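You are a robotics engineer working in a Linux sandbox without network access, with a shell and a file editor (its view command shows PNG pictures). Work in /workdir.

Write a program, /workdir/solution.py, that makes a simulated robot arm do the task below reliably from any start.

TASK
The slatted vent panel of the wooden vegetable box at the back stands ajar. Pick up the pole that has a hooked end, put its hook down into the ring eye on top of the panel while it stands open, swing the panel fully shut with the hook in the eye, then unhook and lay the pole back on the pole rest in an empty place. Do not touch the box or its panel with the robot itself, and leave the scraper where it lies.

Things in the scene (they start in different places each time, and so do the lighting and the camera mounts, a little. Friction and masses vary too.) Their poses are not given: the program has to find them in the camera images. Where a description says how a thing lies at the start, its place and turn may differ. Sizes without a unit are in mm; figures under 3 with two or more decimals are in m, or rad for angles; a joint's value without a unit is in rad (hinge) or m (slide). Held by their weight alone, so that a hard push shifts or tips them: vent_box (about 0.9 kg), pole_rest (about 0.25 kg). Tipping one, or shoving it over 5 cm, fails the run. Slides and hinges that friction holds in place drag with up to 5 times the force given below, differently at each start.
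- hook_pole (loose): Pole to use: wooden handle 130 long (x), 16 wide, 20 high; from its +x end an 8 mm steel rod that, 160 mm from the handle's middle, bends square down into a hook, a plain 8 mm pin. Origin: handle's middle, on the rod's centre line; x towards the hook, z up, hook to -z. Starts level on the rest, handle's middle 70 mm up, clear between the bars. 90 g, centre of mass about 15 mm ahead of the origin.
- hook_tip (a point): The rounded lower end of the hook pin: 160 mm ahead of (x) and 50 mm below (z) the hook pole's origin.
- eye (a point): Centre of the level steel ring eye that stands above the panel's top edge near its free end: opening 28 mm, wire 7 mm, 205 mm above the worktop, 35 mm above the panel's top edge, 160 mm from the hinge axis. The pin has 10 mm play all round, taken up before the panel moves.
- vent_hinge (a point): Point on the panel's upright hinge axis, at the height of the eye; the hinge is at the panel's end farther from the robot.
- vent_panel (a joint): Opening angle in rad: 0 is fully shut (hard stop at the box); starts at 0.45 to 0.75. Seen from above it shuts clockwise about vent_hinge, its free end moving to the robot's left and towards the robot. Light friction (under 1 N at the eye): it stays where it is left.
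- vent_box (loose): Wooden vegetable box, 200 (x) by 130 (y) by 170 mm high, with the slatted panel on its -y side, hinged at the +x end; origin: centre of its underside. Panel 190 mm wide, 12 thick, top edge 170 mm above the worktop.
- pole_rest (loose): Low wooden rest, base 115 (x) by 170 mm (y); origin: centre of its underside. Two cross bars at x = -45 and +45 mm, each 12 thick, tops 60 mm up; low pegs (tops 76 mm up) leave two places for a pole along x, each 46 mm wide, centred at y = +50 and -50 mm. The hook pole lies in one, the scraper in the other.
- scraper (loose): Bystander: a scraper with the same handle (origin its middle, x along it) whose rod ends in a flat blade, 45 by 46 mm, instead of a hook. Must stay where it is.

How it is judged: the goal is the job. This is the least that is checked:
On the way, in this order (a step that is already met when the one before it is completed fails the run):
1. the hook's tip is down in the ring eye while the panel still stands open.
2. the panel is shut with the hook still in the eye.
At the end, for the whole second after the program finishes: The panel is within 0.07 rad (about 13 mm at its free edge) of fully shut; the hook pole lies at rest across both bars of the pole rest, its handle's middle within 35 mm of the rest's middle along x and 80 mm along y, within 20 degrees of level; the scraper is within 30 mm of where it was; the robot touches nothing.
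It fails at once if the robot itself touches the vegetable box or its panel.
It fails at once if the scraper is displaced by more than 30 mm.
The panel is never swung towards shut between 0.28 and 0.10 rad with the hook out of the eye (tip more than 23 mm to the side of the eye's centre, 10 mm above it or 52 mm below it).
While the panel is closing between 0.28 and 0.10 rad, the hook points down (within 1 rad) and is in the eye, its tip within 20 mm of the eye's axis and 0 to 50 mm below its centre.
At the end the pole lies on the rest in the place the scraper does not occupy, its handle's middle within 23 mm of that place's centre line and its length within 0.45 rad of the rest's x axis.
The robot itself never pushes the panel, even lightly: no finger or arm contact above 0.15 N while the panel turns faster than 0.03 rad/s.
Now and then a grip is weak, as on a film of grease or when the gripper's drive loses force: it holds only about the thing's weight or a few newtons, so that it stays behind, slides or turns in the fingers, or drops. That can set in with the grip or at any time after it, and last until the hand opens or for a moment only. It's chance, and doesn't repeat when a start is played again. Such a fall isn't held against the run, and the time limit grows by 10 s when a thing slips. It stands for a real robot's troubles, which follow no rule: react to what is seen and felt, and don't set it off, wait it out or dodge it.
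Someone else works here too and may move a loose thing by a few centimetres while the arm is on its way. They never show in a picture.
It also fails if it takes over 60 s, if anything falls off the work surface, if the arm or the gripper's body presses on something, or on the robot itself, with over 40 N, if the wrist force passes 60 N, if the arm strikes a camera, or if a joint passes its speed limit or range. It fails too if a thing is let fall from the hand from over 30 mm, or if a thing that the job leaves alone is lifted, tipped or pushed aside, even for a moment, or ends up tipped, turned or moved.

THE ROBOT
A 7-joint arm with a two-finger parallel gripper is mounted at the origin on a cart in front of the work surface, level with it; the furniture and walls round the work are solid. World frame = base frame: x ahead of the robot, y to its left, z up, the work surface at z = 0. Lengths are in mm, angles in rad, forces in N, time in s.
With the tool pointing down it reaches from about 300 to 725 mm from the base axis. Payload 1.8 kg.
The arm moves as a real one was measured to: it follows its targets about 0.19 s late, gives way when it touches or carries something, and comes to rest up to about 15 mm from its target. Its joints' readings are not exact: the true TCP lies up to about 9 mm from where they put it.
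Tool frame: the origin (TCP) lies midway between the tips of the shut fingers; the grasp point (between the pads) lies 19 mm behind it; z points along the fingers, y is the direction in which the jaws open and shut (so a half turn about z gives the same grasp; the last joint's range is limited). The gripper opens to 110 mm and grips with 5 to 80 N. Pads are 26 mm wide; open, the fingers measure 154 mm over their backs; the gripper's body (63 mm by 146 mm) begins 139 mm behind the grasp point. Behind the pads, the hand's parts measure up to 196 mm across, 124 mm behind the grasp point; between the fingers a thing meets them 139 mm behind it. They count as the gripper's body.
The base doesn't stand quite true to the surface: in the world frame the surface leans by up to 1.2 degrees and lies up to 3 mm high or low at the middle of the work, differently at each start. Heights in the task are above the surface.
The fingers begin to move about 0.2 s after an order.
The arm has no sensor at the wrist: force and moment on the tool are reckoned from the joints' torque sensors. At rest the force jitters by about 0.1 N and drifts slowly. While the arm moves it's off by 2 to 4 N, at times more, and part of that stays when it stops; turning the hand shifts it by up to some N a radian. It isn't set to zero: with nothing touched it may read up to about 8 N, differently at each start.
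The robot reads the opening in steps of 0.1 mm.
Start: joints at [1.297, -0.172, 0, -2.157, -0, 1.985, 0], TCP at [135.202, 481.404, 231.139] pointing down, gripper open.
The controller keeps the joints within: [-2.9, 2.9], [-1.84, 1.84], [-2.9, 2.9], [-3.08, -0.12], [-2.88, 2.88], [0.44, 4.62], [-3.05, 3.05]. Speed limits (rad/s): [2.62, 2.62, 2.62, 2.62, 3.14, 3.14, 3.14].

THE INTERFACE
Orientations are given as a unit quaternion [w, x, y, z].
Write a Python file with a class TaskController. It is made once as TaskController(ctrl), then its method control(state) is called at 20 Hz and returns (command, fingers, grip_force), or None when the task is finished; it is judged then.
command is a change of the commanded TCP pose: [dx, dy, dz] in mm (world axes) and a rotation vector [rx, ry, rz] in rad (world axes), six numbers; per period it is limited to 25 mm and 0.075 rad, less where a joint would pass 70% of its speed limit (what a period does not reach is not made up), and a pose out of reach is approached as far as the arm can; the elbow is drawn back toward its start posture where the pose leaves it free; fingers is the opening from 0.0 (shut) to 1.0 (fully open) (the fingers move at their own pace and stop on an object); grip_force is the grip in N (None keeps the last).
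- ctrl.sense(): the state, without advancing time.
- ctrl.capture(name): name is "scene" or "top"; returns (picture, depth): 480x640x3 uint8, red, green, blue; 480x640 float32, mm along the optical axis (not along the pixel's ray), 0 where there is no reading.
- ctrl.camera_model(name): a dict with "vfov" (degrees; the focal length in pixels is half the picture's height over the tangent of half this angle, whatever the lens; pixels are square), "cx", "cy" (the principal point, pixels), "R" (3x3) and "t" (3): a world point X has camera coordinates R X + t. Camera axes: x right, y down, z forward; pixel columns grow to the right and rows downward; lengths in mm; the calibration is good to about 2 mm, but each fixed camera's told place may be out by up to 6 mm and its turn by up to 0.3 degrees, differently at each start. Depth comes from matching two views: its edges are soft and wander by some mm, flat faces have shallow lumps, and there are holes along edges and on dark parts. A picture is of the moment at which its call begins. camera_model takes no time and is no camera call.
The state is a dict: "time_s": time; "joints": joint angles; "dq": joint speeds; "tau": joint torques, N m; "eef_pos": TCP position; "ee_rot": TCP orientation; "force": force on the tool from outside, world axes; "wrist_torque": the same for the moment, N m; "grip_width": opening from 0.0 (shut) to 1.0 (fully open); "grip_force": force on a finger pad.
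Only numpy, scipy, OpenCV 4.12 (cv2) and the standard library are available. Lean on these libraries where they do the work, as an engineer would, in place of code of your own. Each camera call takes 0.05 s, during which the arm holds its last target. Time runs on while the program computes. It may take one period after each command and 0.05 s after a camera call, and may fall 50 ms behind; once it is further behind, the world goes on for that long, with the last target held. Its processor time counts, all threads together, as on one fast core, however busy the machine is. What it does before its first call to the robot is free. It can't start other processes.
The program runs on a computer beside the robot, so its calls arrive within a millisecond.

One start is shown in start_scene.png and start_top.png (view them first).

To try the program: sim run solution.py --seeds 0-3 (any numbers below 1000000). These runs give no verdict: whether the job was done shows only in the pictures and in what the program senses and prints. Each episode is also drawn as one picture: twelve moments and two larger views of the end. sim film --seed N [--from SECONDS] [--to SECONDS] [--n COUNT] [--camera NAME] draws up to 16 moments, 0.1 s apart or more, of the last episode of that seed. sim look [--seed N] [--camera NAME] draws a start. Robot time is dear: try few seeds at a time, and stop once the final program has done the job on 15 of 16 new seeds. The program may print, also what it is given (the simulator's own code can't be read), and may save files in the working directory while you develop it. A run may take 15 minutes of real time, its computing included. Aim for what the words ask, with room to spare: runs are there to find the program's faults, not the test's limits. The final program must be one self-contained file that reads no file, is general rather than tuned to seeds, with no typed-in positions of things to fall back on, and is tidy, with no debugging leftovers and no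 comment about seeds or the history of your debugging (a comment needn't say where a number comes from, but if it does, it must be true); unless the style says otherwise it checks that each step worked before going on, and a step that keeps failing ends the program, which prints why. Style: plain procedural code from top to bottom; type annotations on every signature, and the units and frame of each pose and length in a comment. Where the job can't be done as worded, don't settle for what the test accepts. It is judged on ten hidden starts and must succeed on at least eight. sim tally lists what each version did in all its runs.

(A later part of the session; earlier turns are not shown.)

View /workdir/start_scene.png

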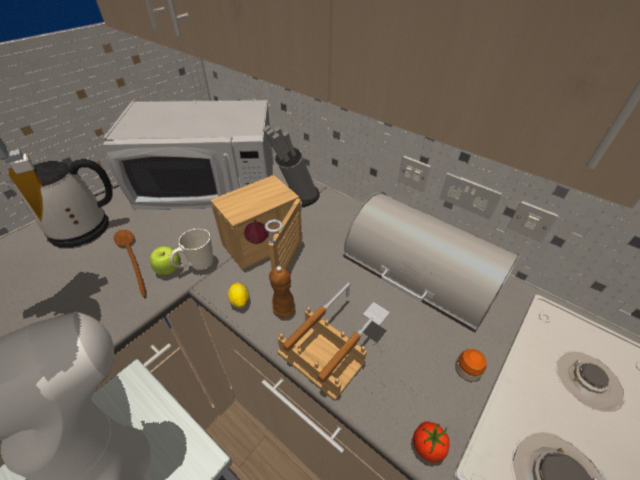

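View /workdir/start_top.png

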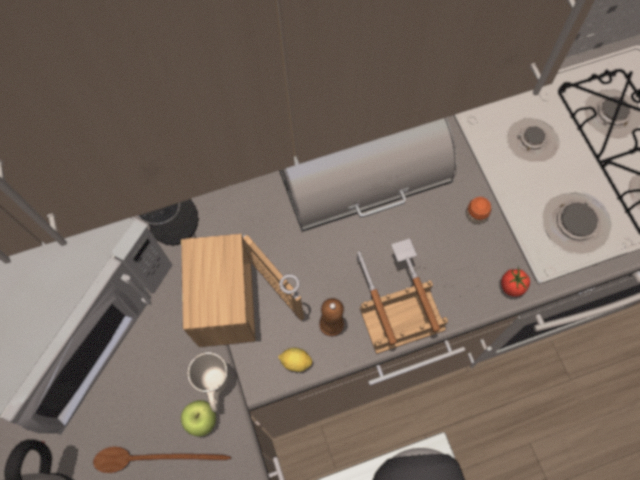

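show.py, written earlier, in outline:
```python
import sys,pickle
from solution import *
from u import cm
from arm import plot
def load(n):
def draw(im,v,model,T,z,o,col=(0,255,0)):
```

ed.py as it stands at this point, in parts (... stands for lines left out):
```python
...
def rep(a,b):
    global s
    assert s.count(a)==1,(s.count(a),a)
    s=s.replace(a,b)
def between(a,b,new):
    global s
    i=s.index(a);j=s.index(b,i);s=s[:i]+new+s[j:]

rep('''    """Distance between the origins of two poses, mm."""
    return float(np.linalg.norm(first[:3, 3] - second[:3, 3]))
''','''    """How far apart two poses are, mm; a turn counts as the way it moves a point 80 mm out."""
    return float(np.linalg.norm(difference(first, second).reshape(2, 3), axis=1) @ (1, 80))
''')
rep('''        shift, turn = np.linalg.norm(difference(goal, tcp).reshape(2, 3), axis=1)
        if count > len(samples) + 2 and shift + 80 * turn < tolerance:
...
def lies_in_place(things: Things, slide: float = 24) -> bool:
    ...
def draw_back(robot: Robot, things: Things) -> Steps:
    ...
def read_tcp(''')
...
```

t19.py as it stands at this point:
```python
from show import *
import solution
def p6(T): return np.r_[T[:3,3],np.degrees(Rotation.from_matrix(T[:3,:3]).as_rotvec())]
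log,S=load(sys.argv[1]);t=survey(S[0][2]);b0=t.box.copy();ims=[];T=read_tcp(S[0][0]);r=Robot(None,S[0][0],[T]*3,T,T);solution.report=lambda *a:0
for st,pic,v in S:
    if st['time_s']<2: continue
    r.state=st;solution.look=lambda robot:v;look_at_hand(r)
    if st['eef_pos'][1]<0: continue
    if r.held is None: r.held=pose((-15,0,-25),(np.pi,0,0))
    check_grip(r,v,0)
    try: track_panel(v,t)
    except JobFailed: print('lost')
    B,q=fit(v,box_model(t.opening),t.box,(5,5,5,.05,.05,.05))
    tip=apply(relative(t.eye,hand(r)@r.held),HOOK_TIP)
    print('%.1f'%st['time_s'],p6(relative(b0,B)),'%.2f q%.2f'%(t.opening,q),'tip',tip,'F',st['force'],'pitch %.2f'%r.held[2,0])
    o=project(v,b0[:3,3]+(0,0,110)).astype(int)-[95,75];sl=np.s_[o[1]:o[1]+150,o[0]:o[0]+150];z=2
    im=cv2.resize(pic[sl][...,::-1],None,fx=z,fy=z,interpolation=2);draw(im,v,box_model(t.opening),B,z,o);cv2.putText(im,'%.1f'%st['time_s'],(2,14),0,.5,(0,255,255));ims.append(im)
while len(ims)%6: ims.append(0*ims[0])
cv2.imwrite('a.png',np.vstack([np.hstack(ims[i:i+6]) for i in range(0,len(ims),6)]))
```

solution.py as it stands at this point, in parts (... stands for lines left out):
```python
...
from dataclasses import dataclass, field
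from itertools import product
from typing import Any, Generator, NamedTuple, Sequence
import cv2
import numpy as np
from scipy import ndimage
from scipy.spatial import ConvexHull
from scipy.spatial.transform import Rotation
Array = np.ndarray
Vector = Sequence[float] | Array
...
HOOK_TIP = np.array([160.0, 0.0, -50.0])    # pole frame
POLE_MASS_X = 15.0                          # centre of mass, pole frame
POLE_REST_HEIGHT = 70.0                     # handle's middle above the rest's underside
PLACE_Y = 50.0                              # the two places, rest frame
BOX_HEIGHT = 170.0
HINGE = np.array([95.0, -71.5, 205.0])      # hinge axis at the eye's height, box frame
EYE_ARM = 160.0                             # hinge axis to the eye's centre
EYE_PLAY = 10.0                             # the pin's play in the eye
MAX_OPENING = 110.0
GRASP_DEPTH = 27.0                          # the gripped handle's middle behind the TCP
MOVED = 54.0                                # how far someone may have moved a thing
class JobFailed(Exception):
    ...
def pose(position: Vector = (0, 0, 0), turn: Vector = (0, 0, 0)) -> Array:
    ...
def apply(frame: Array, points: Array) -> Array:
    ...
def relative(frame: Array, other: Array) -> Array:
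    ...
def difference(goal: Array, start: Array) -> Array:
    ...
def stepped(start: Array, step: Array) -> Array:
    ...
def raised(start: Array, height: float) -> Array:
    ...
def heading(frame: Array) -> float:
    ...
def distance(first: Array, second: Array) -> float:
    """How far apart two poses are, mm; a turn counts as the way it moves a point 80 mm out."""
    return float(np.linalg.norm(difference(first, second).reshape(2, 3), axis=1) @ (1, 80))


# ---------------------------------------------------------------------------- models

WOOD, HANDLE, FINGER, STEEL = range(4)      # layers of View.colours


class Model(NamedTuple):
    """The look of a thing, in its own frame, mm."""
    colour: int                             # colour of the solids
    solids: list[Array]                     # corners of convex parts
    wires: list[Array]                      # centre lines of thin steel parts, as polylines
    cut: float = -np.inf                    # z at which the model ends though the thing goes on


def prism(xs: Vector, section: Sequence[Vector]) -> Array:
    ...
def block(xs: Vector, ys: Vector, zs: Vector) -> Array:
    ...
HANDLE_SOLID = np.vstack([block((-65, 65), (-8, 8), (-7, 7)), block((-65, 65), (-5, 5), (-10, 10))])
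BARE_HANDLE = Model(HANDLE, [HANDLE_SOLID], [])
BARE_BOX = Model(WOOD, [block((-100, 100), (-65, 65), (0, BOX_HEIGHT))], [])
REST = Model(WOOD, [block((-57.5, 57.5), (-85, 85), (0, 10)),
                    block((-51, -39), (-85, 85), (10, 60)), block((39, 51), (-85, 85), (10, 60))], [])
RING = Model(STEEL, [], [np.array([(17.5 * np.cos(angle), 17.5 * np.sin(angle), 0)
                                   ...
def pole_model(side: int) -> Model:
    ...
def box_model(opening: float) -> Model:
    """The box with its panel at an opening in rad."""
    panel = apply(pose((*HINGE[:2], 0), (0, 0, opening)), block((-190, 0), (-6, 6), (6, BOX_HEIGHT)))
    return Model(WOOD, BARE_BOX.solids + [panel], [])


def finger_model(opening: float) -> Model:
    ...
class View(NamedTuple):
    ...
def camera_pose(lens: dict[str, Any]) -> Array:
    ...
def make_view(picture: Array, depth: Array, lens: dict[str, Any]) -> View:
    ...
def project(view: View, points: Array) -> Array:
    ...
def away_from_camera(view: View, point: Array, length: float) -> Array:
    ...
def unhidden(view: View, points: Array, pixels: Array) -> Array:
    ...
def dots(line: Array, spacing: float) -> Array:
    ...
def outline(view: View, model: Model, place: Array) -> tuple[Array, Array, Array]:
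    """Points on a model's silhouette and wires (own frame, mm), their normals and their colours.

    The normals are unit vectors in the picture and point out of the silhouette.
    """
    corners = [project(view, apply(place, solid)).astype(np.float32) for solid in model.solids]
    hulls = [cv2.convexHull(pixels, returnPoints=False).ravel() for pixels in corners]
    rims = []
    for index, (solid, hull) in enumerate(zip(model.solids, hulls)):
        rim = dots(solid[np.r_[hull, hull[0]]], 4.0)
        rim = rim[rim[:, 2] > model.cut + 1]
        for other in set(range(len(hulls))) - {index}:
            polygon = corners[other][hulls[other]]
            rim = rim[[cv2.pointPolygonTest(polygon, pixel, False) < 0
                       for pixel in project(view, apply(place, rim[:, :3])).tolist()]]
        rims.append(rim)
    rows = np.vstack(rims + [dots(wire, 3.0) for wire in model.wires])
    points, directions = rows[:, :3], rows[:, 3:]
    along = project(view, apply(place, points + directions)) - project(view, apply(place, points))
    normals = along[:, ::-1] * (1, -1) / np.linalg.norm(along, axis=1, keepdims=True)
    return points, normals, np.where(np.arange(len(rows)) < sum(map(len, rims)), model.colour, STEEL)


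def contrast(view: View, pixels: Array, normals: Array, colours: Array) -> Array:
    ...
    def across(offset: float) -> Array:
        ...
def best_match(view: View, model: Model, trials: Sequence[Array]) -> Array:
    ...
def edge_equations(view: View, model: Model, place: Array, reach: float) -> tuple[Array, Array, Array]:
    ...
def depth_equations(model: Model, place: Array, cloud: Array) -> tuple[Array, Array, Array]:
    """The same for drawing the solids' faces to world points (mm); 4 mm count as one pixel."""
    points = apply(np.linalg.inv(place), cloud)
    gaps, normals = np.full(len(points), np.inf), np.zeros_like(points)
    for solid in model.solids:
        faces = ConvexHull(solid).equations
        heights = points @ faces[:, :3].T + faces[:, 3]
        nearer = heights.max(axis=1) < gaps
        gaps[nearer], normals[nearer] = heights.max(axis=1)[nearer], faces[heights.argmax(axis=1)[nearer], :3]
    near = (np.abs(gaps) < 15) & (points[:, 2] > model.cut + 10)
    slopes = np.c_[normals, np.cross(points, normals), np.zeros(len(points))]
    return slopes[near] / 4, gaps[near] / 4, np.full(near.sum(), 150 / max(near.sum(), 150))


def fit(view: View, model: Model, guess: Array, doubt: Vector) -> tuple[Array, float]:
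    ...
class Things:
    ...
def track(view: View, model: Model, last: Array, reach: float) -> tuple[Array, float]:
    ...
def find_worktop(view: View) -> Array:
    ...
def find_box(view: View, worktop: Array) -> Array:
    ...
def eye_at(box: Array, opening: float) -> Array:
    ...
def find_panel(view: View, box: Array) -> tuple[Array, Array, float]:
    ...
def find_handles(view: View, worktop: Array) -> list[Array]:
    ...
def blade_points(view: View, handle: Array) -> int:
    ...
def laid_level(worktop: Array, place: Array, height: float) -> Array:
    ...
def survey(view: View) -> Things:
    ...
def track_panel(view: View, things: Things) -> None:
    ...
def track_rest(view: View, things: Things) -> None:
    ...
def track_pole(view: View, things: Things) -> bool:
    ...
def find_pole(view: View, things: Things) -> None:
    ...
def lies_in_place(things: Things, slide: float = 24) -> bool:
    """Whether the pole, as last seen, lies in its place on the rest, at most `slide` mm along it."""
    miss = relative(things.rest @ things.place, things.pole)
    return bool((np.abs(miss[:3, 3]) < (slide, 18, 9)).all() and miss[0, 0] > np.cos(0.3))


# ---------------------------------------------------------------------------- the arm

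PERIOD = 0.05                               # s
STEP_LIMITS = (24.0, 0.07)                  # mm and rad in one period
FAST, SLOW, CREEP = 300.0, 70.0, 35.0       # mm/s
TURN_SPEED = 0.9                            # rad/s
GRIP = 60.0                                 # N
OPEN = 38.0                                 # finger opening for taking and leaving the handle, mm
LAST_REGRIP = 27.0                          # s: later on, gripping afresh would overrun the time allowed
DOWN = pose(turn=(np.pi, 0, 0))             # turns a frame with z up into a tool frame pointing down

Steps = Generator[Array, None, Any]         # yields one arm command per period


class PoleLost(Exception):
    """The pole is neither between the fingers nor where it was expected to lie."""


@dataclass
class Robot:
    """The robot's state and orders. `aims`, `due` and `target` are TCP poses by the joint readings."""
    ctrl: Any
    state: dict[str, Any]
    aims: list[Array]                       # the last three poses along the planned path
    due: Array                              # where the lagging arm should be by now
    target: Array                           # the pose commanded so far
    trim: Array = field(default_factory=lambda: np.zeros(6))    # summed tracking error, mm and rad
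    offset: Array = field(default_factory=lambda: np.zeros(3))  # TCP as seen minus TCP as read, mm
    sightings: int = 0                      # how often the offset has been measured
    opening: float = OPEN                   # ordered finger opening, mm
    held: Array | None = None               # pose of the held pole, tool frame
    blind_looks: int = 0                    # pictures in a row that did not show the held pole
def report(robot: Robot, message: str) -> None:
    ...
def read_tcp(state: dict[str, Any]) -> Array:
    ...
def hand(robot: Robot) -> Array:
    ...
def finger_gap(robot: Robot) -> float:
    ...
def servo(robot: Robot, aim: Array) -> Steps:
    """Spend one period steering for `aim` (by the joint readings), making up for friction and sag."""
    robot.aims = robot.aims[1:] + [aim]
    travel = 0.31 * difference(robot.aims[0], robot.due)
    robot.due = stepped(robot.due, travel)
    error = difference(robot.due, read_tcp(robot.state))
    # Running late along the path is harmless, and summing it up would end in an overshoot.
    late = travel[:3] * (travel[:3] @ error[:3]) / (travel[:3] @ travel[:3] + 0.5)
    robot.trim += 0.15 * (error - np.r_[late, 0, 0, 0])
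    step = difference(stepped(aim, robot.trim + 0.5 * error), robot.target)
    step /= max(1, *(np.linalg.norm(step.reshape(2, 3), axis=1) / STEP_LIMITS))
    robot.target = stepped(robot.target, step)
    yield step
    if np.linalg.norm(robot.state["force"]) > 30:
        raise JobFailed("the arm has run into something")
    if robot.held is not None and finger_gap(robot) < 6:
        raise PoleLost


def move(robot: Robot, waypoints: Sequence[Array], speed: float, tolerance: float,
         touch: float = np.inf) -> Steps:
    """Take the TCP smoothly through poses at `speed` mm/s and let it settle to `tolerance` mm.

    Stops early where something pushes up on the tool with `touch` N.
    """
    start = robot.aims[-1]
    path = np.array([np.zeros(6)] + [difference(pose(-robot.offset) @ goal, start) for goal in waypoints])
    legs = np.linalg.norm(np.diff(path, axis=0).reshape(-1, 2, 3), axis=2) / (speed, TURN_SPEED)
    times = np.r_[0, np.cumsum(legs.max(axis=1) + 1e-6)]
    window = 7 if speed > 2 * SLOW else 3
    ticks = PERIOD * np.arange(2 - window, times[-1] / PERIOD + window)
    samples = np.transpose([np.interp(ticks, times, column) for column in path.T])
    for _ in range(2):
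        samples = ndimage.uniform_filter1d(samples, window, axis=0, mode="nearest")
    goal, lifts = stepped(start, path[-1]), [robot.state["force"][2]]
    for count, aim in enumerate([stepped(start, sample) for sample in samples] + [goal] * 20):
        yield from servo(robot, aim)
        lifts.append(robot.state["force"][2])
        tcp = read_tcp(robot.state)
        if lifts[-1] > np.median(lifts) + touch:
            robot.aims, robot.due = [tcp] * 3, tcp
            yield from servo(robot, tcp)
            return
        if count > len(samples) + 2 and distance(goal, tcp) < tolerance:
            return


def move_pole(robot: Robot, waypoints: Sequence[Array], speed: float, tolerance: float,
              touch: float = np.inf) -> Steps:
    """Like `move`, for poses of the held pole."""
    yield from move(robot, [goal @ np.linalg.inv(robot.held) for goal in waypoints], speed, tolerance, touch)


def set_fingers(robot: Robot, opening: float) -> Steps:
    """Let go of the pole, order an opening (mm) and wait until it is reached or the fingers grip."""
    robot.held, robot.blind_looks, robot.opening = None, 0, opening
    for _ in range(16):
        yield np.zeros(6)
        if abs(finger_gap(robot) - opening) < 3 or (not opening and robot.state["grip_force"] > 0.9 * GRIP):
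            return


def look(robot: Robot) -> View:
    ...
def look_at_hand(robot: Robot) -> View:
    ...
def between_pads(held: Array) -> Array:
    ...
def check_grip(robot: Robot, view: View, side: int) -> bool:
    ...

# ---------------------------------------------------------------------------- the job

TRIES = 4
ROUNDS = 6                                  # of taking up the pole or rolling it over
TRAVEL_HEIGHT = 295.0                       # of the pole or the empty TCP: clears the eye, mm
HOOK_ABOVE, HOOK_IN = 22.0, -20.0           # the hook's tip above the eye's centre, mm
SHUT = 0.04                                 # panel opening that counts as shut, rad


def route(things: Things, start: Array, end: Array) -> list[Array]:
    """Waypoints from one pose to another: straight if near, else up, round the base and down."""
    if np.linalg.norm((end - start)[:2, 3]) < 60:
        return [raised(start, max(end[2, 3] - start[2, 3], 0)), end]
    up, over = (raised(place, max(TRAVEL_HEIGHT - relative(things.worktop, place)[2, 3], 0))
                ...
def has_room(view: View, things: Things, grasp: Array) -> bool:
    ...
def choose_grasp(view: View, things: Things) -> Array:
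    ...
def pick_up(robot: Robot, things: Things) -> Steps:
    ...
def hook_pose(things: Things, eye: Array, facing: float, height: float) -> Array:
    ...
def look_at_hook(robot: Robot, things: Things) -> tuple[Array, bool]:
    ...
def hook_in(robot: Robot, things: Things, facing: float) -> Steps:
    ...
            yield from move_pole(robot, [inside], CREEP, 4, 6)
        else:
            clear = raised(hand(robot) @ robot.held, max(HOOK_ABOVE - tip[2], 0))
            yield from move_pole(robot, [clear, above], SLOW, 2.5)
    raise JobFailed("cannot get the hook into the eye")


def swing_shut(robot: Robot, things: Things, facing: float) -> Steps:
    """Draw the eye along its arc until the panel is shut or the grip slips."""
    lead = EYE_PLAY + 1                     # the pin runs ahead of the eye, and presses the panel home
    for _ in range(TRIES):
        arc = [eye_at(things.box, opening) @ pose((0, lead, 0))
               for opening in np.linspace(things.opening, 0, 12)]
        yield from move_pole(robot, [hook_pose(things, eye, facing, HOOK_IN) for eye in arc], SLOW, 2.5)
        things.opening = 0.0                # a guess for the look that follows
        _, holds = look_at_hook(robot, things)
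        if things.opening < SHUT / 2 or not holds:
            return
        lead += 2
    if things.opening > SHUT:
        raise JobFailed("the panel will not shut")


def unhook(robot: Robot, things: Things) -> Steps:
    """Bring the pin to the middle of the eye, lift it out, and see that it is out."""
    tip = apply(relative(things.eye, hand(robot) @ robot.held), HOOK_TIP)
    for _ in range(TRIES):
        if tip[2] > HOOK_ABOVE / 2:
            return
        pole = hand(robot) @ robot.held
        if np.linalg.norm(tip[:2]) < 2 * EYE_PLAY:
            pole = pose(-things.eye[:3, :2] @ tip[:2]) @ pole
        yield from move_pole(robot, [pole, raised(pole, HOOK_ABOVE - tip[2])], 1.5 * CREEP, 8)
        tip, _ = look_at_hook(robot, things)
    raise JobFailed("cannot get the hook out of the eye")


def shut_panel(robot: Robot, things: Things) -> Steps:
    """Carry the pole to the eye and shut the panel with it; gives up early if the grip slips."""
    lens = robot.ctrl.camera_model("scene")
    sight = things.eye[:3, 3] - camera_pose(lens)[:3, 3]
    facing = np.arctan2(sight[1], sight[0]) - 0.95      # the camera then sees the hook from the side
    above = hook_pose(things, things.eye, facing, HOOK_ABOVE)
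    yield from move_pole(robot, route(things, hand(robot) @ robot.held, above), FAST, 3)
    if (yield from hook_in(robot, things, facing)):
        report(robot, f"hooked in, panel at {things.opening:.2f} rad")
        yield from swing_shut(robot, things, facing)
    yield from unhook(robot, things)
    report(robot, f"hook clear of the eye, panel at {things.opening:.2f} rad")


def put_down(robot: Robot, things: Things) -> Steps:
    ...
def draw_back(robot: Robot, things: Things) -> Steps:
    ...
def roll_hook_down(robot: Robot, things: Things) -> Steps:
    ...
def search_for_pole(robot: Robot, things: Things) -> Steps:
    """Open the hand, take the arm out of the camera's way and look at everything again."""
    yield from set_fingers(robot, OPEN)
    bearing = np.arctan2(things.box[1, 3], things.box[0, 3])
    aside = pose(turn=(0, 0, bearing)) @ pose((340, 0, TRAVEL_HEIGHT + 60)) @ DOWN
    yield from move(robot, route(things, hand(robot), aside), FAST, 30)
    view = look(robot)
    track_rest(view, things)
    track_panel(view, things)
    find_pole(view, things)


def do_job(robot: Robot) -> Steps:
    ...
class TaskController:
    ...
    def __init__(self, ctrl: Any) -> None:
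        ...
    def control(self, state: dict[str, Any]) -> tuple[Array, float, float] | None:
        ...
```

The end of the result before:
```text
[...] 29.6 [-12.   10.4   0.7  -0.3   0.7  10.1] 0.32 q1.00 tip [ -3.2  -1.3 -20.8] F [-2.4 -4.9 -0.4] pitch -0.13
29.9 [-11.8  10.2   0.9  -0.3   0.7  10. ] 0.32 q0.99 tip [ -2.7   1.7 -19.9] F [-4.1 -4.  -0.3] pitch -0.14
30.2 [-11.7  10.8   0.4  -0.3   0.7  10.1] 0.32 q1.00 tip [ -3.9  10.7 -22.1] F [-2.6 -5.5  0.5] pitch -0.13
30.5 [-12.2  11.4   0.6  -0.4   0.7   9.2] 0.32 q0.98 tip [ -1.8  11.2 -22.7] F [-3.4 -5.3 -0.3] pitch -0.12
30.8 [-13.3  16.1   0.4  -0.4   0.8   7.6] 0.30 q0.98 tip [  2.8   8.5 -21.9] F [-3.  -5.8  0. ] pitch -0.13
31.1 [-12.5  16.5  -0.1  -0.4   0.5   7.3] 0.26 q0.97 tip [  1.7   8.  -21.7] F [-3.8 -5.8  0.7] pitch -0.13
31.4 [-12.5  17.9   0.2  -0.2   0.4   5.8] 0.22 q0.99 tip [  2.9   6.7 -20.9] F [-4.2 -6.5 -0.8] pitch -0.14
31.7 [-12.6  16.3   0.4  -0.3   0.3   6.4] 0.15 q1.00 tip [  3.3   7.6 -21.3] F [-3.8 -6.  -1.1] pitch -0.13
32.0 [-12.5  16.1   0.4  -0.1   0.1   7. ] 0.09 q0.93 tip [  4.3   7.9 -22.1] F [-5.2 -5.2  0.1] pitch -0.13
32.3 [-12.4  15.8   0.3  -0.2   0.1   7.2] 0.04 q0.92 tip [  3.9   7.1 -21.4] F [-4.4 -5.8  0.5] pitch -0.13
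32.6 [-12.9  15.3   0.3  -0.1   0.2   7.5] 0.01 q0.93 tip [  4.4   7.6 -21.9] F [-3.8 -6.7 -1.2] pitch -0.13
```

```bash
cd /workdir && cat > ed3.py <<'E'
exec(open('ed.py').read().split("rep('''    \"\"\"Distance")[0])
rep('''    blind_looks: int = 0 ''','''    bearing: float | None = None            # upward force reading to keep while bearing down, N
    blind_looks: int = 0 ''')
rep('''    error = difference(robot.due, read_tcp(robot.state))
''','''    error = difference(robot.due, read_tcp(robot.state))
    if robot.bearing is not None:           # steer the force instead of the height, at 2.5 mm a newton
        error[2] = np.clip(2.5 * (robot.state["force"][2] - robot.bearing), -6, 6)
''')
rep('''    Stops early where something pushes up on the tool with `touch` N.
''','''    Stops early where something pushes up on the tool with `touch` N. Returns the usual upward force
    reading on the way, N.
''')
rep('''            yield from servo(robot, tcp)
            return
        if count > len(samples) + 2 and distance(goal, tcp) < tolerance:
            return
''','''            yield from servo(robot, tcp)
            break
        if count > len(samples) + 2 and distance(goal, tcp) < tolerance:
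            break
    return float(np.median(lifts))
''')
rep('''    yield from move(robot, [goal @ np.linalg.inv(robot.held) for goal in waypoints], speed, tolerance, touch)
''','''    tcps = [goal @ np.linalg.inv(robot.held) for goal in waypoints]
    return (yield from move(robot, tcps, speed, tolerance, touch))
''')
rep('''    robot.held, robot.blind_looks, robot.opening = None, 0, opening
''','''    robot.held, robot.bearing, robot.blind_looks, robot.opening = None, None, 0, opening
''')
rep('''SHUT = 0.04                                 # panel opening that counts as shut, rad
''','''HOOK_HOME = -42.0                           # the same when the rod lies on the eye
STRETCH = 0.17                              # of the panel's swing between two looks, rad
BEAR_DOWN = 3.5                             # on the eye, to keep the box from sliding, N
SHUT = 0.045                                # panel opening that counts as shut, rad
''')
between('def swing_shut(','def unhook(','''def swing_shut(robot: Robot, things: Things, facing: float) -> Steps:
    """Draw the eye along its arc, a stretch at a time, until the panel is shut or the grip slips.

    Where the hinge is so stiff that the box comes along, the rod bears down on the eye to hold the box.
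    """
    start, height = things.box, HOOK_IN
    lead = EYE_PLAY + 1                     # the pin runs ahead of the eye, and presses the panel home
    for _ in range(2 * TRIES):
        goal = things.opening * (1 - 1 / max(round(things.opening / STRETCH), 1))
        arc = [eye_at(things.box, opening) @ pose((2, lead, 0))
               for opening in np.linspace(things.opening, goal, 4)]
        lift = yield from move_pole(robot, [hook_pose(things, eye, facing, height) for eye in arc],
                                    SLOW, 6 if goal else 2.5)
        things.opening = goal               # a guess for the look that follows
        _, holds = look_at_hook(robot, things)
        if things.opening < 0.7 * SHUT or not holds:
            return
        if np.linalg.norm((things.box - start)[:2, 3]) > 40:
            raise JobFailed("the hinge is too stiff: the box is being dragged along")
        if goal and robot.bearing is None and distance(things.box, start) > 9:
            report(robot, "the box comes along; bearing down on the eye")
            height = HOOK_HOME
            yield from move_pole(robot, [hook_pose(things, things.eye, facing, height)], CREEP, 3, 5)
            robot.bearing = lift + BEAR_DOWN
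        if not goal:
            lead += 1.5
    if things.opening > SHUT:
        raise JobFailed("the panel will not shut")


''')
between('def unhook(','def shut_panel(','''def unhook(robot: Robot, things: Things) -> Steps:
    """Take the rod off the eye, bring the pin to its middle, lift it out, and see that it is out."""
    robot.bearing = None
    tip = apply(relative(things.eye, hand(robot) @ robot.held), HOOK_TIP)
    for _ in range(TRIES):
        if tip[2] > HOOK_ABOVE / 2:
            return
        pole = hand(robot) @ robot.held
        in_eye = np.linalg.norm(tip[:2]) < 2 * EYE_PLAY
        centred = pose(-things.eye[:3, :2] @ tip[:2]) @ pole if in_eye else pole
        ease = max(HOOK_IN - tip[2], 0)
        path = [raised(pole, ease), raised(centred, ease), raised(centred, HOOK_ABOVE - tip[2])]
        yield from move_pole(robot, path, 1.5 * CREEP, 8)
        tip, _ = look_at_hook(robot, things)
    raise JobFailed("cannot get the hook out of the eye")


''')
rep('''    bearing = np.arctan2(things.box[1, 3], things.box[0, 3])
    aside = pose(turn=(0, 0, bearing))''','''    towards_box = np.arctan2(things.box[1, 3], things.box[0, 3])
    aside = pose(turn=(0, 0, towards_box))''')
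rep('''    report(robot, f"hook clear of the eye, panel at {things.opening:.2f} rad")
''','''    shift = np.linalg.norm((things.box - box)[:2, 3])
    report(robot, f"hook clear of the eye, panel at {things.opening:.2f} rad, box shifted by {shift:.0f} mm")
''')
rep('''    lens = robot.ctrl.camera_model("scene")
    sight = things.eye[:3, 3] - camera_pose(lens)[:3, 3]
''','''    box = things.box
    sight = things.eye[:3, 3] - camera_pose(robot.ctrl.camera_model("scene"))[:3, 3]
''')
open('solution.py','w').write(s)
E
python ed3.py; cat > log.py <<'E'

_lh=look_at_hook
def look_at_hook(robot,things):
    r=_lh(robot,things);print('     %.1f'%robot.state['time_s'],'tip',r[0].round(1),'open %.3f'%things.opening,things.box[:2,3].round(1),'%.3f'%heading(things.box),'F',robot.state['force'].round(1),robot.bearing,'pitch %.2f'%robot.held[2,0]);return r
E
cat solution.py hook.py log.py > dev.py; sim run dev.py --seeds 42,13
```

```text
seed 42: ran (40.89 s, 5.74 s of it while the program computed)
  peaks (forces smoothed over 0.04 s; joint_speed as a share of its limit): {'wrist_N': 5.91, 'joint_speed': 0.24}
  printed:
    log 41239
         12.7 tip [-1.2  4.6 23.8] open 0.700 [615.2 213.3] -0.122 F [-2.8 -3.6  0.6] None pitch 0.00
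         13.6 tip [ 1.8 -0.1 21.4] open 0.701 [614.8 212.9] -0.123 F [-2.  -4.7 -0.2] None pitch 0.00
         15.6 tip [ -1.8  -0.8 -18.3] open 0.691 [616.6 213.5] -0.116 F [-3.5 -4.4  0.4] None pitch 0.01
    15.6 s: hooked in, panel at 0.69 rad
         16.9 tip [  6.4   7.1 -24. ] open 0.538 [609.9 221. ] -0.059 F [-2.9 -4.7  0.7] None pitch 0.02
    16.9 s: the box comes along; bearing down on the eye
         20.7 tip [  3.1  10.3 -43.6] open 0.328 [608.2 219.9] -0.014 F [-3.7 -6.8  3.6] 3.6023755699237756 pitch -0.01
         22.7 tip [  3.5  10.3 -43.1] open 0.311 [623.4 237.4] -0.148 F [-1.5 -4.2  3.5] 3.6023755699237756 pitch -0.06
         24.7 tip [  2.7   7.4 -40.9] open 0.170 [623.  236.6] -0.160 F [-2.7 -5.8  2.9] 3.6023755699237756 pitch -0.10
         26.8 tip [  3.7   9.5 -42.6] open 0.034 [626.9 243.5] -0.183 F [-2.7 -5.9  3.5] 3.6023755699237756 pitch -0.11
         28.5 tip [  3.5   9.5 -42.6] open 0.034 [628.  248.7] -0.215 F [-5.4 -5.9  3.7] 3.6023755699237756 pitch -0.14
         29.4 tip [  3.    9.6 -42.7] open 0.017 [632.1 251. ] -0.268 F [-6.8 -6.   5.2] 3.6023755699237756 pitch -0.14
         31.6 tip [-4.   1.8 13.5] open 0.027 [633.7 253.3] -0.289 F [-2.4 -3.1 -1.1] None pitch -0.11
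    31.6 s: hook clear of the eye, panel at 0.03 rad, box shifted by 43 mm
    39.0 s: done: the pole lies -1 mm along and 0 mm across its place
seed 13: ran (31.47 s, 4.72 s of it while the program computed)
  peaks (forces smoothed over 0.04 s; joint_speed as a share of its limit): {'wrist_N': 3.98, 'joint_speed': 0.27}
  printed:
    log 41226
         12.2 tip [-4.7  4.3 27.4] open 0.662 [610.9 206.2] -0.218 F [1.6 8.3 0.7] None pitch -0.00
         13.9 tip [ 1.5 -1.3 22.4] open 0.661 [610.5 205.4] -0.220 F [2.1 8.6 0.9] None pitch -0.01
         15.8 tip [  0.1   0.7 -19.2] open 0.666 [610.9 206. ] -0.221 F [2.7 8.8 0.9] None pitch -0.00
    15.8 s: hooked in, panel at 0.67 rad
         17.1 tip [  1.5   6.3 -21.4] open 0.503 [610.4 205.9] -0.214 F [ 3.3  6.7 -0.2] None pitch 0.01
         18.4 tip [  3.4   9.1 -22.1] open 0.335 [610.6 205.4] -0.215 F [1.3 7.2 0.2] None pitch 0.02
         19.6 tip [  2.4   9.3 -19.1] open 0.199 [610.5 206.7] -0.233 F [2.6 7.6 1.3] None pitch 0.02
         21.0 tip [  2.9   8.2 -19.7] open -0.008 [609.9 206.8] -0.248 F [0.6 6.1 1.4] None pitch 0.01
         22.7 tip [-0.5  1.9 22.5] open 0.004 [610.2 207.9] -0.255 F [ 2.3  8.9 -0.6] None pitch 0.01
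    22.7 s: hook clear of the eye, panel at 0.00 rad, box shifted by 2 mm
    29.7 s: done: the pole lies -0 mm along and -1 mm across its place
seed 13 drawn, picture: /workdir/pics/film_71_13.png
seed 42 drawn, picture: /workdir/pics/film_71_42.png
2 run
```

```bash
cd /workdir && cat > t20.py <<'E'
from show import *
import solution
def p6(T): return np.r_[T[:2,3],heading(T)*100]
log,S=load('41239');t=survey(S[0][2]);ims=[]
G={16.9:.52,20.7:.36,22.7:.16,24.7:.155,26.8:0,28.5:0,29.4:0}
for st,pic,v in S:
    if st['time_s']<15 or st['time_s']>32: continue
    tt=round(st['time_s'],1);last=t.box
    for g in (0,.15,.3,.45,.6,.7):
        b=track(v,box_model(g),last,MOVED)[0]
        try: b,e,o=find_panel(v,b);print('      ',g,p6(b),'%.3f'%o,'%.2f'%fit(v,box_model(o),b,(5,5,1,0,0,.05))[1],e[:2,3])
        except JobFailed: pass
    t.opening=G.get(tt,t.opening);track_panel(v,t);print(tt,p6(t.box),round(t.opening,3))
    o=project(v,t.box[:3,3]+(0,0,100)).astype(int)-[80,75];sl=np.s_[o[1]:o[1]+150,o[0]:o[0]+150];z=4
    im=cv2.resize(pic[sl][...,::-1],None,fx=z,fy=z,interpolation=2);draw(im,v,box_model(t.opening),t.box,z,o);draw(im,v,RING,t.eye,z,o,(255,0,0));ims.append(im)
cv2.imwrite('a.png',np.vstack([np.hstack(ims[1:4]),np.hstack(ims[4:7])]))
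E
python t20.py
```

```text
       0 [615.3 215.1 -14.9] 0.732 0.95 [567.3  41.8]
       0.15 [616.6 213.7 -11.5] 0.691 1.00 [567.3  41.8]
       0.3 [616.4 214.1 -12.4] 0.700 1.00 [567.4  42.1]
       0.45 [616.7 213.7 -11.5] 0.691 1.00 [567.3  41.8]
       0.6 [617.5 210.7  -5.9] 0.627 0.90 [567.3  41.8]
       0.7 [616.7 213.6 -11.6] 0.691 1.00 [567.3  41.9]
15.6 [616.7 213.7 -11.6] 0.691
       0 [617.1 230.2 -23.1] 0.702 0.98 [553.2  65.7]
       0.15 [616.8 228.4 -18.2] 0.653 0.99 [553.1  65.7]
       0.3 [616.9 229.4 -21.2] 0.682 1.00 [553.2  65.8]
       0.45 [616.9 229.5 -21.2] 0.682 1.00 [553.2  65.8]
       0.6 [616.9 227.6 -16.3] 0.632 0.98 [552.9  65.7]
       0.7 [616.9 229.9 -22.1] 0.692 0.99 [553.2  65.8]
16.9 [610.6 221.8  -7.2] 0.55
       0 [618.6 231.3 -17.6] 0.481 0.94 [546.1  94.2]
       0.15 [618.7 231.3 -17.6] 0.480 0.93 [546.   94.4]
       0.3 [618.6 231.3 -17.5] 0.480 0.94 [546.   94.3]
       0.45 [617.6 229.5 -14.3] 0.450 0.86 [546.   94.2]
       0.6 [619.2 233.7 -22.4] 0.526 0.96 [546.1  94.5]
       0.7 [618.7 231.8 -18.6] 0.489 0.97 [546.2  94.4]
20.7 [608.5 219.9  -1.4] 0.328
       0 [623.4 237.4 -14.8] 0.311 0.95 [548.9 125.1]
       0.15 [623.4 237.4 -14.9] 0.311 0.95 [549.  125.2]
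       0.3 [623.  236.  -12.8] 0.292 0.92 [548.8 125. ]
       0.45 [624.3 239.6 -18.2] 0.343 0.96 [549.  125.2]
       0.6 [623.8 238.1 -15.7] 0.319 0.97 [549.  125.4]
       0.7 [623.4 237.4 -14.8] 0.310 0.94 [549.  125.3]
22.7 [623.5 237.4 -14.9] 0.312
       0 [623.3 237.2 -16.8] 0.179 0.91 [546.7 147.6]
       0.15 [623.  236.5 -15.9] 0.170 0.90 [546.6 147.6]
       0.3 [623.4 237.3 -16.8] 0.179 0.91 [546.7 147.7]
       0.45 [623.4 237.2 -16.8] 0.179 0.91 [546.7 147.7]
       0.6 [623.4 237.3 -16.7] 0.179 0.91 [546.7 147.6]
       0.7 [623.4 237.3 -16.7] 0.179 0.91 [546.6 147.7]
24.7 [623.  236.6 -16. ] 0.171
       0 [626.9 243.5 -18.4] 0.035 0.87 [549.8 178. ]
       0.15 [627.3 244.5 -19.1] 0.043 0.90 [549.9 178.3]
       0.3 [627.5 245.3 -19.6] 0.050 0.91 [550.  178.4]
       0.45 [627.2 244.4 -18.9] 0.042 0.89 [549.9 178.2]
       0.6 [627.3 244.4 -19. ] 0.043 0.89 [549.9 178.2]
       0.7 [627.3 244.5 -19. ] 0.042 0.89 [549.9 178.4]
26.8 [626.9 243.5 -18.4] 0.035
       0 [628.  248.7 -21.5] 0.035 0.87 [548.7 185.8]
       0.15 [628.  248.8 -21.5] 0.035 0.87 [548.7 185.9]
       0.3 [628.1 248.9 -21.5] 0.035 0.87 [548.8 186. ]
       0.45 [628.3 249.5 -22. ] 0.042 0.88 [548.7 185.8]
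       0.6 [628.3 249.5 -22. ] 0.042 0.88 [548.7 185.9]
       0.7 [628.3 249.5 -22. ] 0.041 0.87 [548.7 186. ]
28.5 [628.  248.7 -21.5] 0.035
       0 [632.1 251.  -26.7] 0.017 0.83 [549.8 195.3]
       0.15 [632.6 252.5 -27.5] 0.027 0.89 [550.  195.9]
       0.3 [632.4 251.7 -27.1] 0.023 0.83 [549.9 195.4]
       0.45 [632.4 251.8 -27.1] 0.024 0.83 [549.8 195.3]
       0.6 [632.5 252.4 -27.4] 0.027 0.89 [549.9 195.7]
       0.7 [632.4 251.7 -27.2] 0.022 0.83 [549.9 195.5]
29.4 [632.1 251.  -26.7] 0.017
       0 [633.6 253.3 -28.9] 0.028 0.84 [550.  197.6]
       0.15 [634.8 256.1 -31. ] 0.053 0.95 [550.1 198.1]
       0.3 [634.4 255.1 -30.4] 0.045 0.94 [550.1 197.9]
       0.45 [634.3 255.1 -30.3] 0.044 0.93 [550.1 197.9]
       0.6 [634.4 255.1 -30.5] 0.044 0.93 [550.1 198. ]
       0.7 [633.9 254.2 -29.7] 0.036 0.90 [550.  197.9]
31.6 [633.7 253.3 -28.9] 0.028
```

View /workdir/a.png

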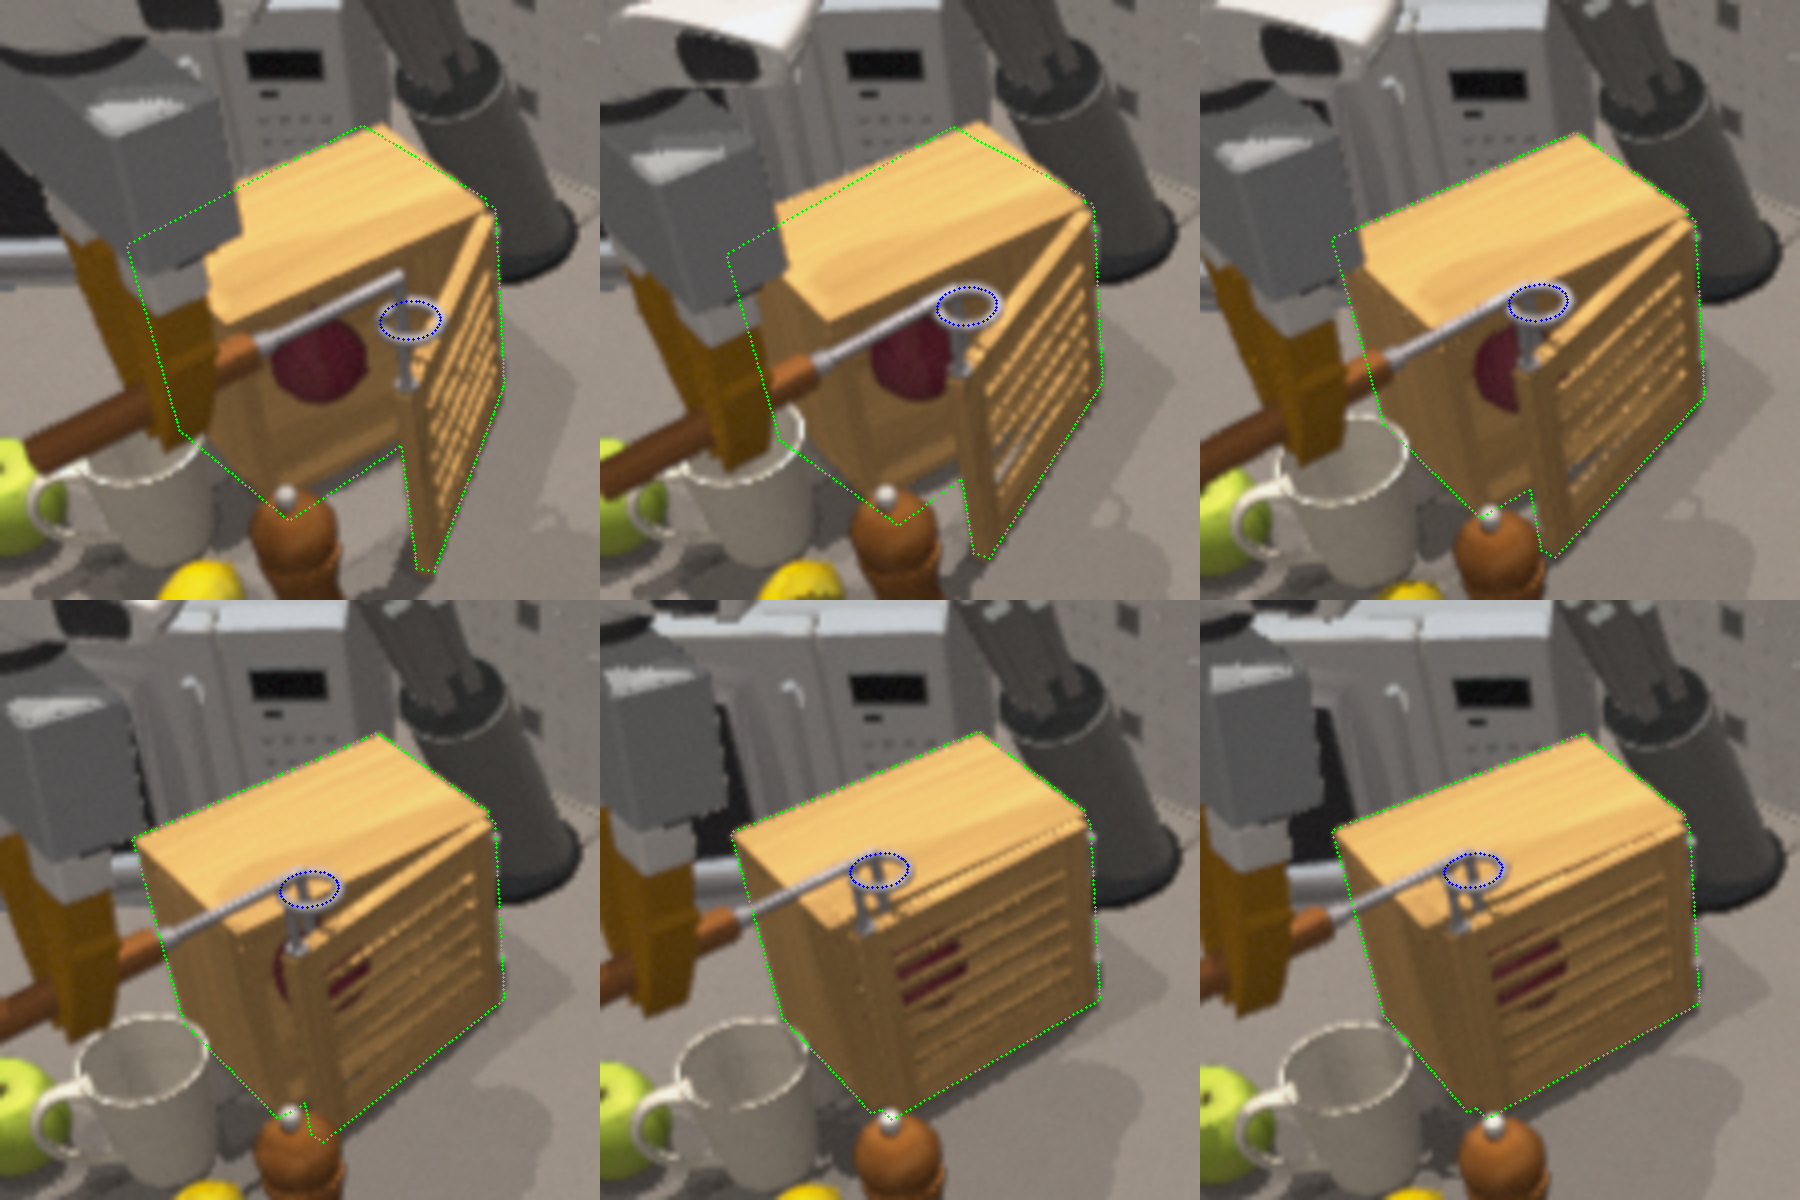

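```bash
cd /workdir && cp solution.py sol_a.py && cat > ed4.py <<'E'
exec(open('ed.py').read().split("rep('''    \"\"\"Distance")[0])
rep('''    cut: float = -np.inf                    # z at which the model ends though the thing goes on
''','''    cut: float = -np.inf                    # z at which the model ends though the thing goes on
    screens: Sequence[Array] = ()           # corners of convex parts that only hide the others
''')
rep('''    """The box with its panel at an opening in rad."""''','''    """The box, partly hidden by its panel at about an opening in rad."""''')
rep('''    panel = apply(pose((*HINGE[:2], 0), (0, 0, opening)), block((-190, 0), (-6, 6), (6, BOX_HEIGHT)))
    return Model(WOOD, BARE_BOX.solids + [panel], [])''','''    panel = apply(pose((*HINGE[:2], 0), (0, 0, opening)), block((-194, 10), (-10, 10), (0, BOX_HEIGHT)))
    return BARE_BOX._replace(screens=[panel])''')
rep('''    corners = [project(view, apply(place, solid)).astype(np.float32) for solid in model.solids]
''','''    corners = [project(view, apply(place, solid)).astype(np.float32)
               for solid in (*model.solids, *model.screens)]
''')
rep('''        gaps[nearer], normals[nearer] = heights.max(axis=1)[nearer], faces[heights.argmax(axis=1)[nearer], :3]
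''','''        gaps[nearer], normals[nearer] = heights.max(axis=1)[nearer], faces[heights.argmax(axis=1)[nearer], :3]
    for screen in model.screens:
        faces = ConvexHull(screen).equations
        gaps[(points @ faces[:, :3].T + faces[:, 3]).max(axis=1) < 5] = np.inf
''')
open('solution.py','w').write(s)
E
python ed4.py; python t20.py; cat > t21.py <<'E'
from show import *
import glob,importlib
M=importlib.import_module(sys.argv[1]);A=[];Q=[]
f0=M.fit
def f(v,m,g,d):
    r=f0(v,m,g,d)
    if m.colour==0 and len(m.solids)<3: Q.append(r[1])
    return r
M.fit=f
for fn in sorted(glob.glob('data/r[0-9]*.pkl')):
    log,S=load(fn[6:-4]);t=M.survey(S[0][2]);b0=t.box.copy();out=['%.3f |'%t.opening]
    for st,pic,v in S:
        if st['time_s']<5 or st['eef_pos'][1]<0 or st['eef_pos'][2]>300 or st['grip_force']<5: continue
        try: M.track_panel(v,t)
        except M.JobFailed: out.append('LOST');continue
        d=relative(b0,t.box);out.append('%.3f(%.0f,%.0f;%.2f)'%(t.opening,np.hypot(*d[:2,3]),heading(d)*100,Q[-1]))
    print(fn[6:-4],*out)
    if abs(t.opening)<.1:A.append(t.opening)
print(np.mean(A),np.std(A))
E
python t21.py solution
```

```text
       0 [615.6 214.2 -12.9] 0.709 1.00 [567.2  41.8]
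       0.15 [615.6 214.2 -12.9] 0.708 1.00 [567.3  41.8]
       0.3 [615.7 214.2 -12.8] 0.707 1.00 [567.3  41.9]
       0.45 [615.5 214.2 -12.9] 0.709 1.00 [567.2  41.9]
       0.6 [615.6 214.2 -12.9] 0.709 1.00 [567.3  41.9]
       0.7 [615.5 214.2 -13. ] 0.709 1.00 [567.2  41.8]
15.6 [615.6 214.2 -13. ] 0.71
       0 [617.  228.2 -20.3] 0.668 1.00 [553.2  65.7]
       0.15 [616.9 228.2 -20.3] 0.667 1.00 [553.1  65.8]
       0.3 [616.9 228.1 -20.3] 0.667 1.00 [553.1  65.8]
       0.45 [616.8 228.2 -20.2] 0.666 1.00 [553.   65.9]
       0.6 [616.9 228.2 -20.3] 0.668 1.00 [553.2  65.9]
       0.7 [616.9 228.2 -20.3] 0.668 1.00 [553.3  65.8]
16.9 [616.8 228.1 -20.4] 0.668
       0 [618.6 230.6 -19.2] 0.487 1.00 [546.1  94.3]
       0.15 [618.6 230.5 -19.2] 0.487 1.00 [546.2  94.4]
       0.3 [618.6 230.6 -19.2] 0.487 1.00 [546.2  94.4]
       0.45 [618.6 230.5 -19.3] 0.488 1.00 [546.2  94.3]
       0.6 [618.6 230.6 -19.2] 0.487 1.00 [546.2  94.4]
       0.7 [618.6 230.5 -19.3] 0.487 1.00 [546.1  94.4]
20.7 [618.6 230.5 -19.3] 0.487
       0 [623.5 236.1 -15.8] 0.309 1.00 [548.8 124.9]
       0.15 [623.5 236.  -15.8] 0.310 1.00 [548.8 124.9]
       0.3 [623.5 236.2 -15.8] 0.311 1.00 [548.7 124.8]
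       0.45 [623.5 236.1 -15.8] 0.309 1.00 [548.8 124.9]
       0.6 [623.5 236.2 -15.7] 0.310 1.00 [548.6 124.8]
       0.7 [623.5 236.2 -15.8] 0.311 1.00 [548.6 124.9]
22.7 [623.5 236.2 -15.7] 0.31
       0 [623.7 235.9 -16.1] 0.167 1.00 [546.8 147.8]
       0.15 [623.7 235.9 -16.1] 0.165 1.00 [547.2 148.1]
       0.3 [623.7 236.  -16.2] 0.167 1.00 [546.8 147.8]
       0.45 [623.7 235.9 -16.1] 0.167 1.00 [546.8 147.8]
       0.6 [623.7 235.9 -16.2] 0.167 1.00 [546.8 147.7]
       0.7 [623.7 235.9 -16.1] 0.168 1.00 [546.7 147.6]
24.7 [623.7 235.8 -16.1] 0.165
       0 [627.8 243.5 -18.7] 0.035 0.99 [550.2 178.5]
       0.15 [627.7 243.4 -18.7] 0.034 0.99 [550.1 178.5]
       0.3 [627.7 243.5 -18.8] 0.036 0.99 [550.  178.4]
       0.45 [627.7 243.5 -18.7] 0.034 0.99 [550.2 178.5]
       0.6 [627.6 243.  -18.6] 0.033 0.99 [550.  178.1]
       0.7 [627.6 243.1 -18.5] 0.032 1.00 [550.  178.3]
26.8 [627.8 243.5 -18.7] 0.035
       0 [628.9 248.9 -21.8] 0.033 1.00 [549.3 186.6]
       0.15 [628.9 248.8 -21.8] 0.033 1.00 [549.1 186.4]
       0.3 [628.9 248.8 -21.7] 0.034 1.00 [549.2 186.4]
       0.45 [628.9 248.8 -21.8] 0.034 1.00 [549.2 186.4]
       0.6 [628.8 248.3 -21.7] 0.032 1.00 [549.1 186.2]
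       0.7 [628.8 248.5 -21.6] 0.031 1.00 [549.1 186.3]
28.5 [628.9 248.9 -21.8] 0.033
       0 [633.1 252.  -27.7] 0.025 0.99 [550.  195.9]
       0.15 [633.1 251.9 -27.7] 0.026 1.00 [549.9 195.7]
       0.3 [633.1 251.9 -27.7] 0.026 1.00 [549.9 195.7]
       0.45 [633.  251.8 -27.6] 0.025 1.00 [549.9 195.6]
       0.6 [633.  251.8 -27.7] 0.026 1.00 [549.9 195.6]
       0.7 [633.  251.9 -27.7] 0.026 1.00 [549.9 195.5]
29.4 [633.1 252.  -27.7] 0.025
       0 [634.8 253.7 -29.7] 0.033 0.98 [550.2 198.2]
       0.15 [634.5 252.8 -29.5] 0.029 0.98 [549.9 197.8]
       0.3 [634.4 252.7 -29.3] 0.027 0.98 [549.9 197.8]
       0.45 [634.5 252.8 -29.3] 0.027 0.98 [549.9 197.8]
       0.6 [634.5 252.9 -29.6] 0.031 0.98 [549.9 197.6]
       0.7 [634.5 252.9 -29.4] 0.028 0.98 [549.9 197.8]
31.6 [634.7 253.5 -29.7] 0.031
38896 0.654 | 0.659(1,-1;1.00) 0.658(0,-0;1.00) 0.660(1,-1;1.00) -0.015(1,0;1.00) -0.014(1,0;1.00)
39392 0.586 |
39460 0.618 | 0.630(1,-1;1.00) 0.632(0,-1;1.00) 0.630(1,-1;1.00) 0.017(0,-0;1.00) 0.011(0,-1;0.87)
39472 0.740 | 0.741(0,-0;1.00) 0.743(1,-0;1.00) 0.742(0,-0;1.00) 0.013(1,-1;0.99) -0.006(0,-1;0.92)
39725 0.456 | 0.457(0,-0;1.00) 0.457(0,-0;1.00) 0.456(0,0;1.00) -0.005(0,0;0.99) -0.008(0,0;1.00)
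39874 0.489 | 0.491(1,-1;1.00) 0.498(0,-1;1.00) -0.000(1,-0;0.99) -0.003(0,-0;0.99)
39876 0.482 | 0.487(0,-1;0.99) 0.484(0,-0;1.00) -0.010(1,0;1.00) -0.008(1,0;1.00)
39906 0.674 | 0.675(0,0;0.96) 0.677(0,-0;1.00) 0.679(1,-0;0.97) -0.010(0,0;1.00) -0.005(1,0;0.98)
40266 0.456 | 0.459(1,-1;1.00) 0.463(1,-1;1.00) -0.004(3,0;1.00) -0.019(4,1;1.00)
40385 0.652 | 0.655(1,-1;1.00) 0.650(1,-0;1.00) 0.656(2,-1;1.00) 0.650(2,-0;1.00) 0.663(0,-1;0.99) 0.011(1,-0;1.00) -0.010(0,-2;1.00) 0.005(3,-3;1.00)
40386 0.460 | 0.469(0,-1;1.00) 0.472(0,-2;1.00) 0.471(0,-1;1.00) 0.472(1,-1;1.00) 0.004(1,-0;1.00) 0.002(2,-1;0.90)
40438 0.659 | 0.657(1,0;0.99) 0.659(1,0;1.00) 0.663(1,0;1.00) -0.007(1,0;1.00) -0.013(1,0;1.00)
40658 0.659 | 0.011(2,0;0.98) 0.014(1,-2;0.97)
40684 0.741 | 0.745(0,-1;1.00) 0.745(1,-1;1.00) 0.743(1,-1;0.99) 0.743(0,-0;1.00) 0.004(1,0;1.00) 0.002(1,0;0.95)
40718 0.513 | -0.010(1,0;0.99) 0.000(0,-1;0.85)
41081 0.690 | 0.697(1,-1;1.00) 0.697(1,-1;1.00) -0.010(2,-2;1.00) -0.012(2,-2;1.00)
41121 0.522 | 0.524(1,-0;1.00) 0.529(0,-1;1.00) 0.525(1,-0;1.00)
41144 0.589 | 0.594(2,-0;1.00) 0.593(2,-0;1.00) 0.594(1,-0;0.99) -0.001(1,-0;1.00) -0.014(1,0;1.00)
41199 0.583 | 0.587(0,-0;1.00) 0.584(0,-0;1.00) 0.586(0,-0;1.00) 0.019(1,-0;0.96) -0.002(1,0;1.00)
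41226 0.659 | 0.660(0,-0;0.99) 0.662(1,-0;0.99) 0.665(0,-1;0.99) 0.504(0,-0;1.00) 0.335(1,-0;1.00) 0.200(1,-2;0.99) -0.014(1,-2;1.00) -0.012(1,-2;1.00)
41239 0.702 | 0.712(1,-1;1.00) 0.714(1,-1;0.99) 0.709(1,-0;1.00) 0.667(14,-8;1.00) 0.487(17,-7;1.00) 0.311(24,-3;1.00) 0.167(23,-4;1.00) 0.034(32,-6;0.99) 0.034(37,-9;1.00) 0.026(42,-15;1.00) 0.032(44,-17;0.98)
-0.0025641206257497086 0.011811579336122795
```

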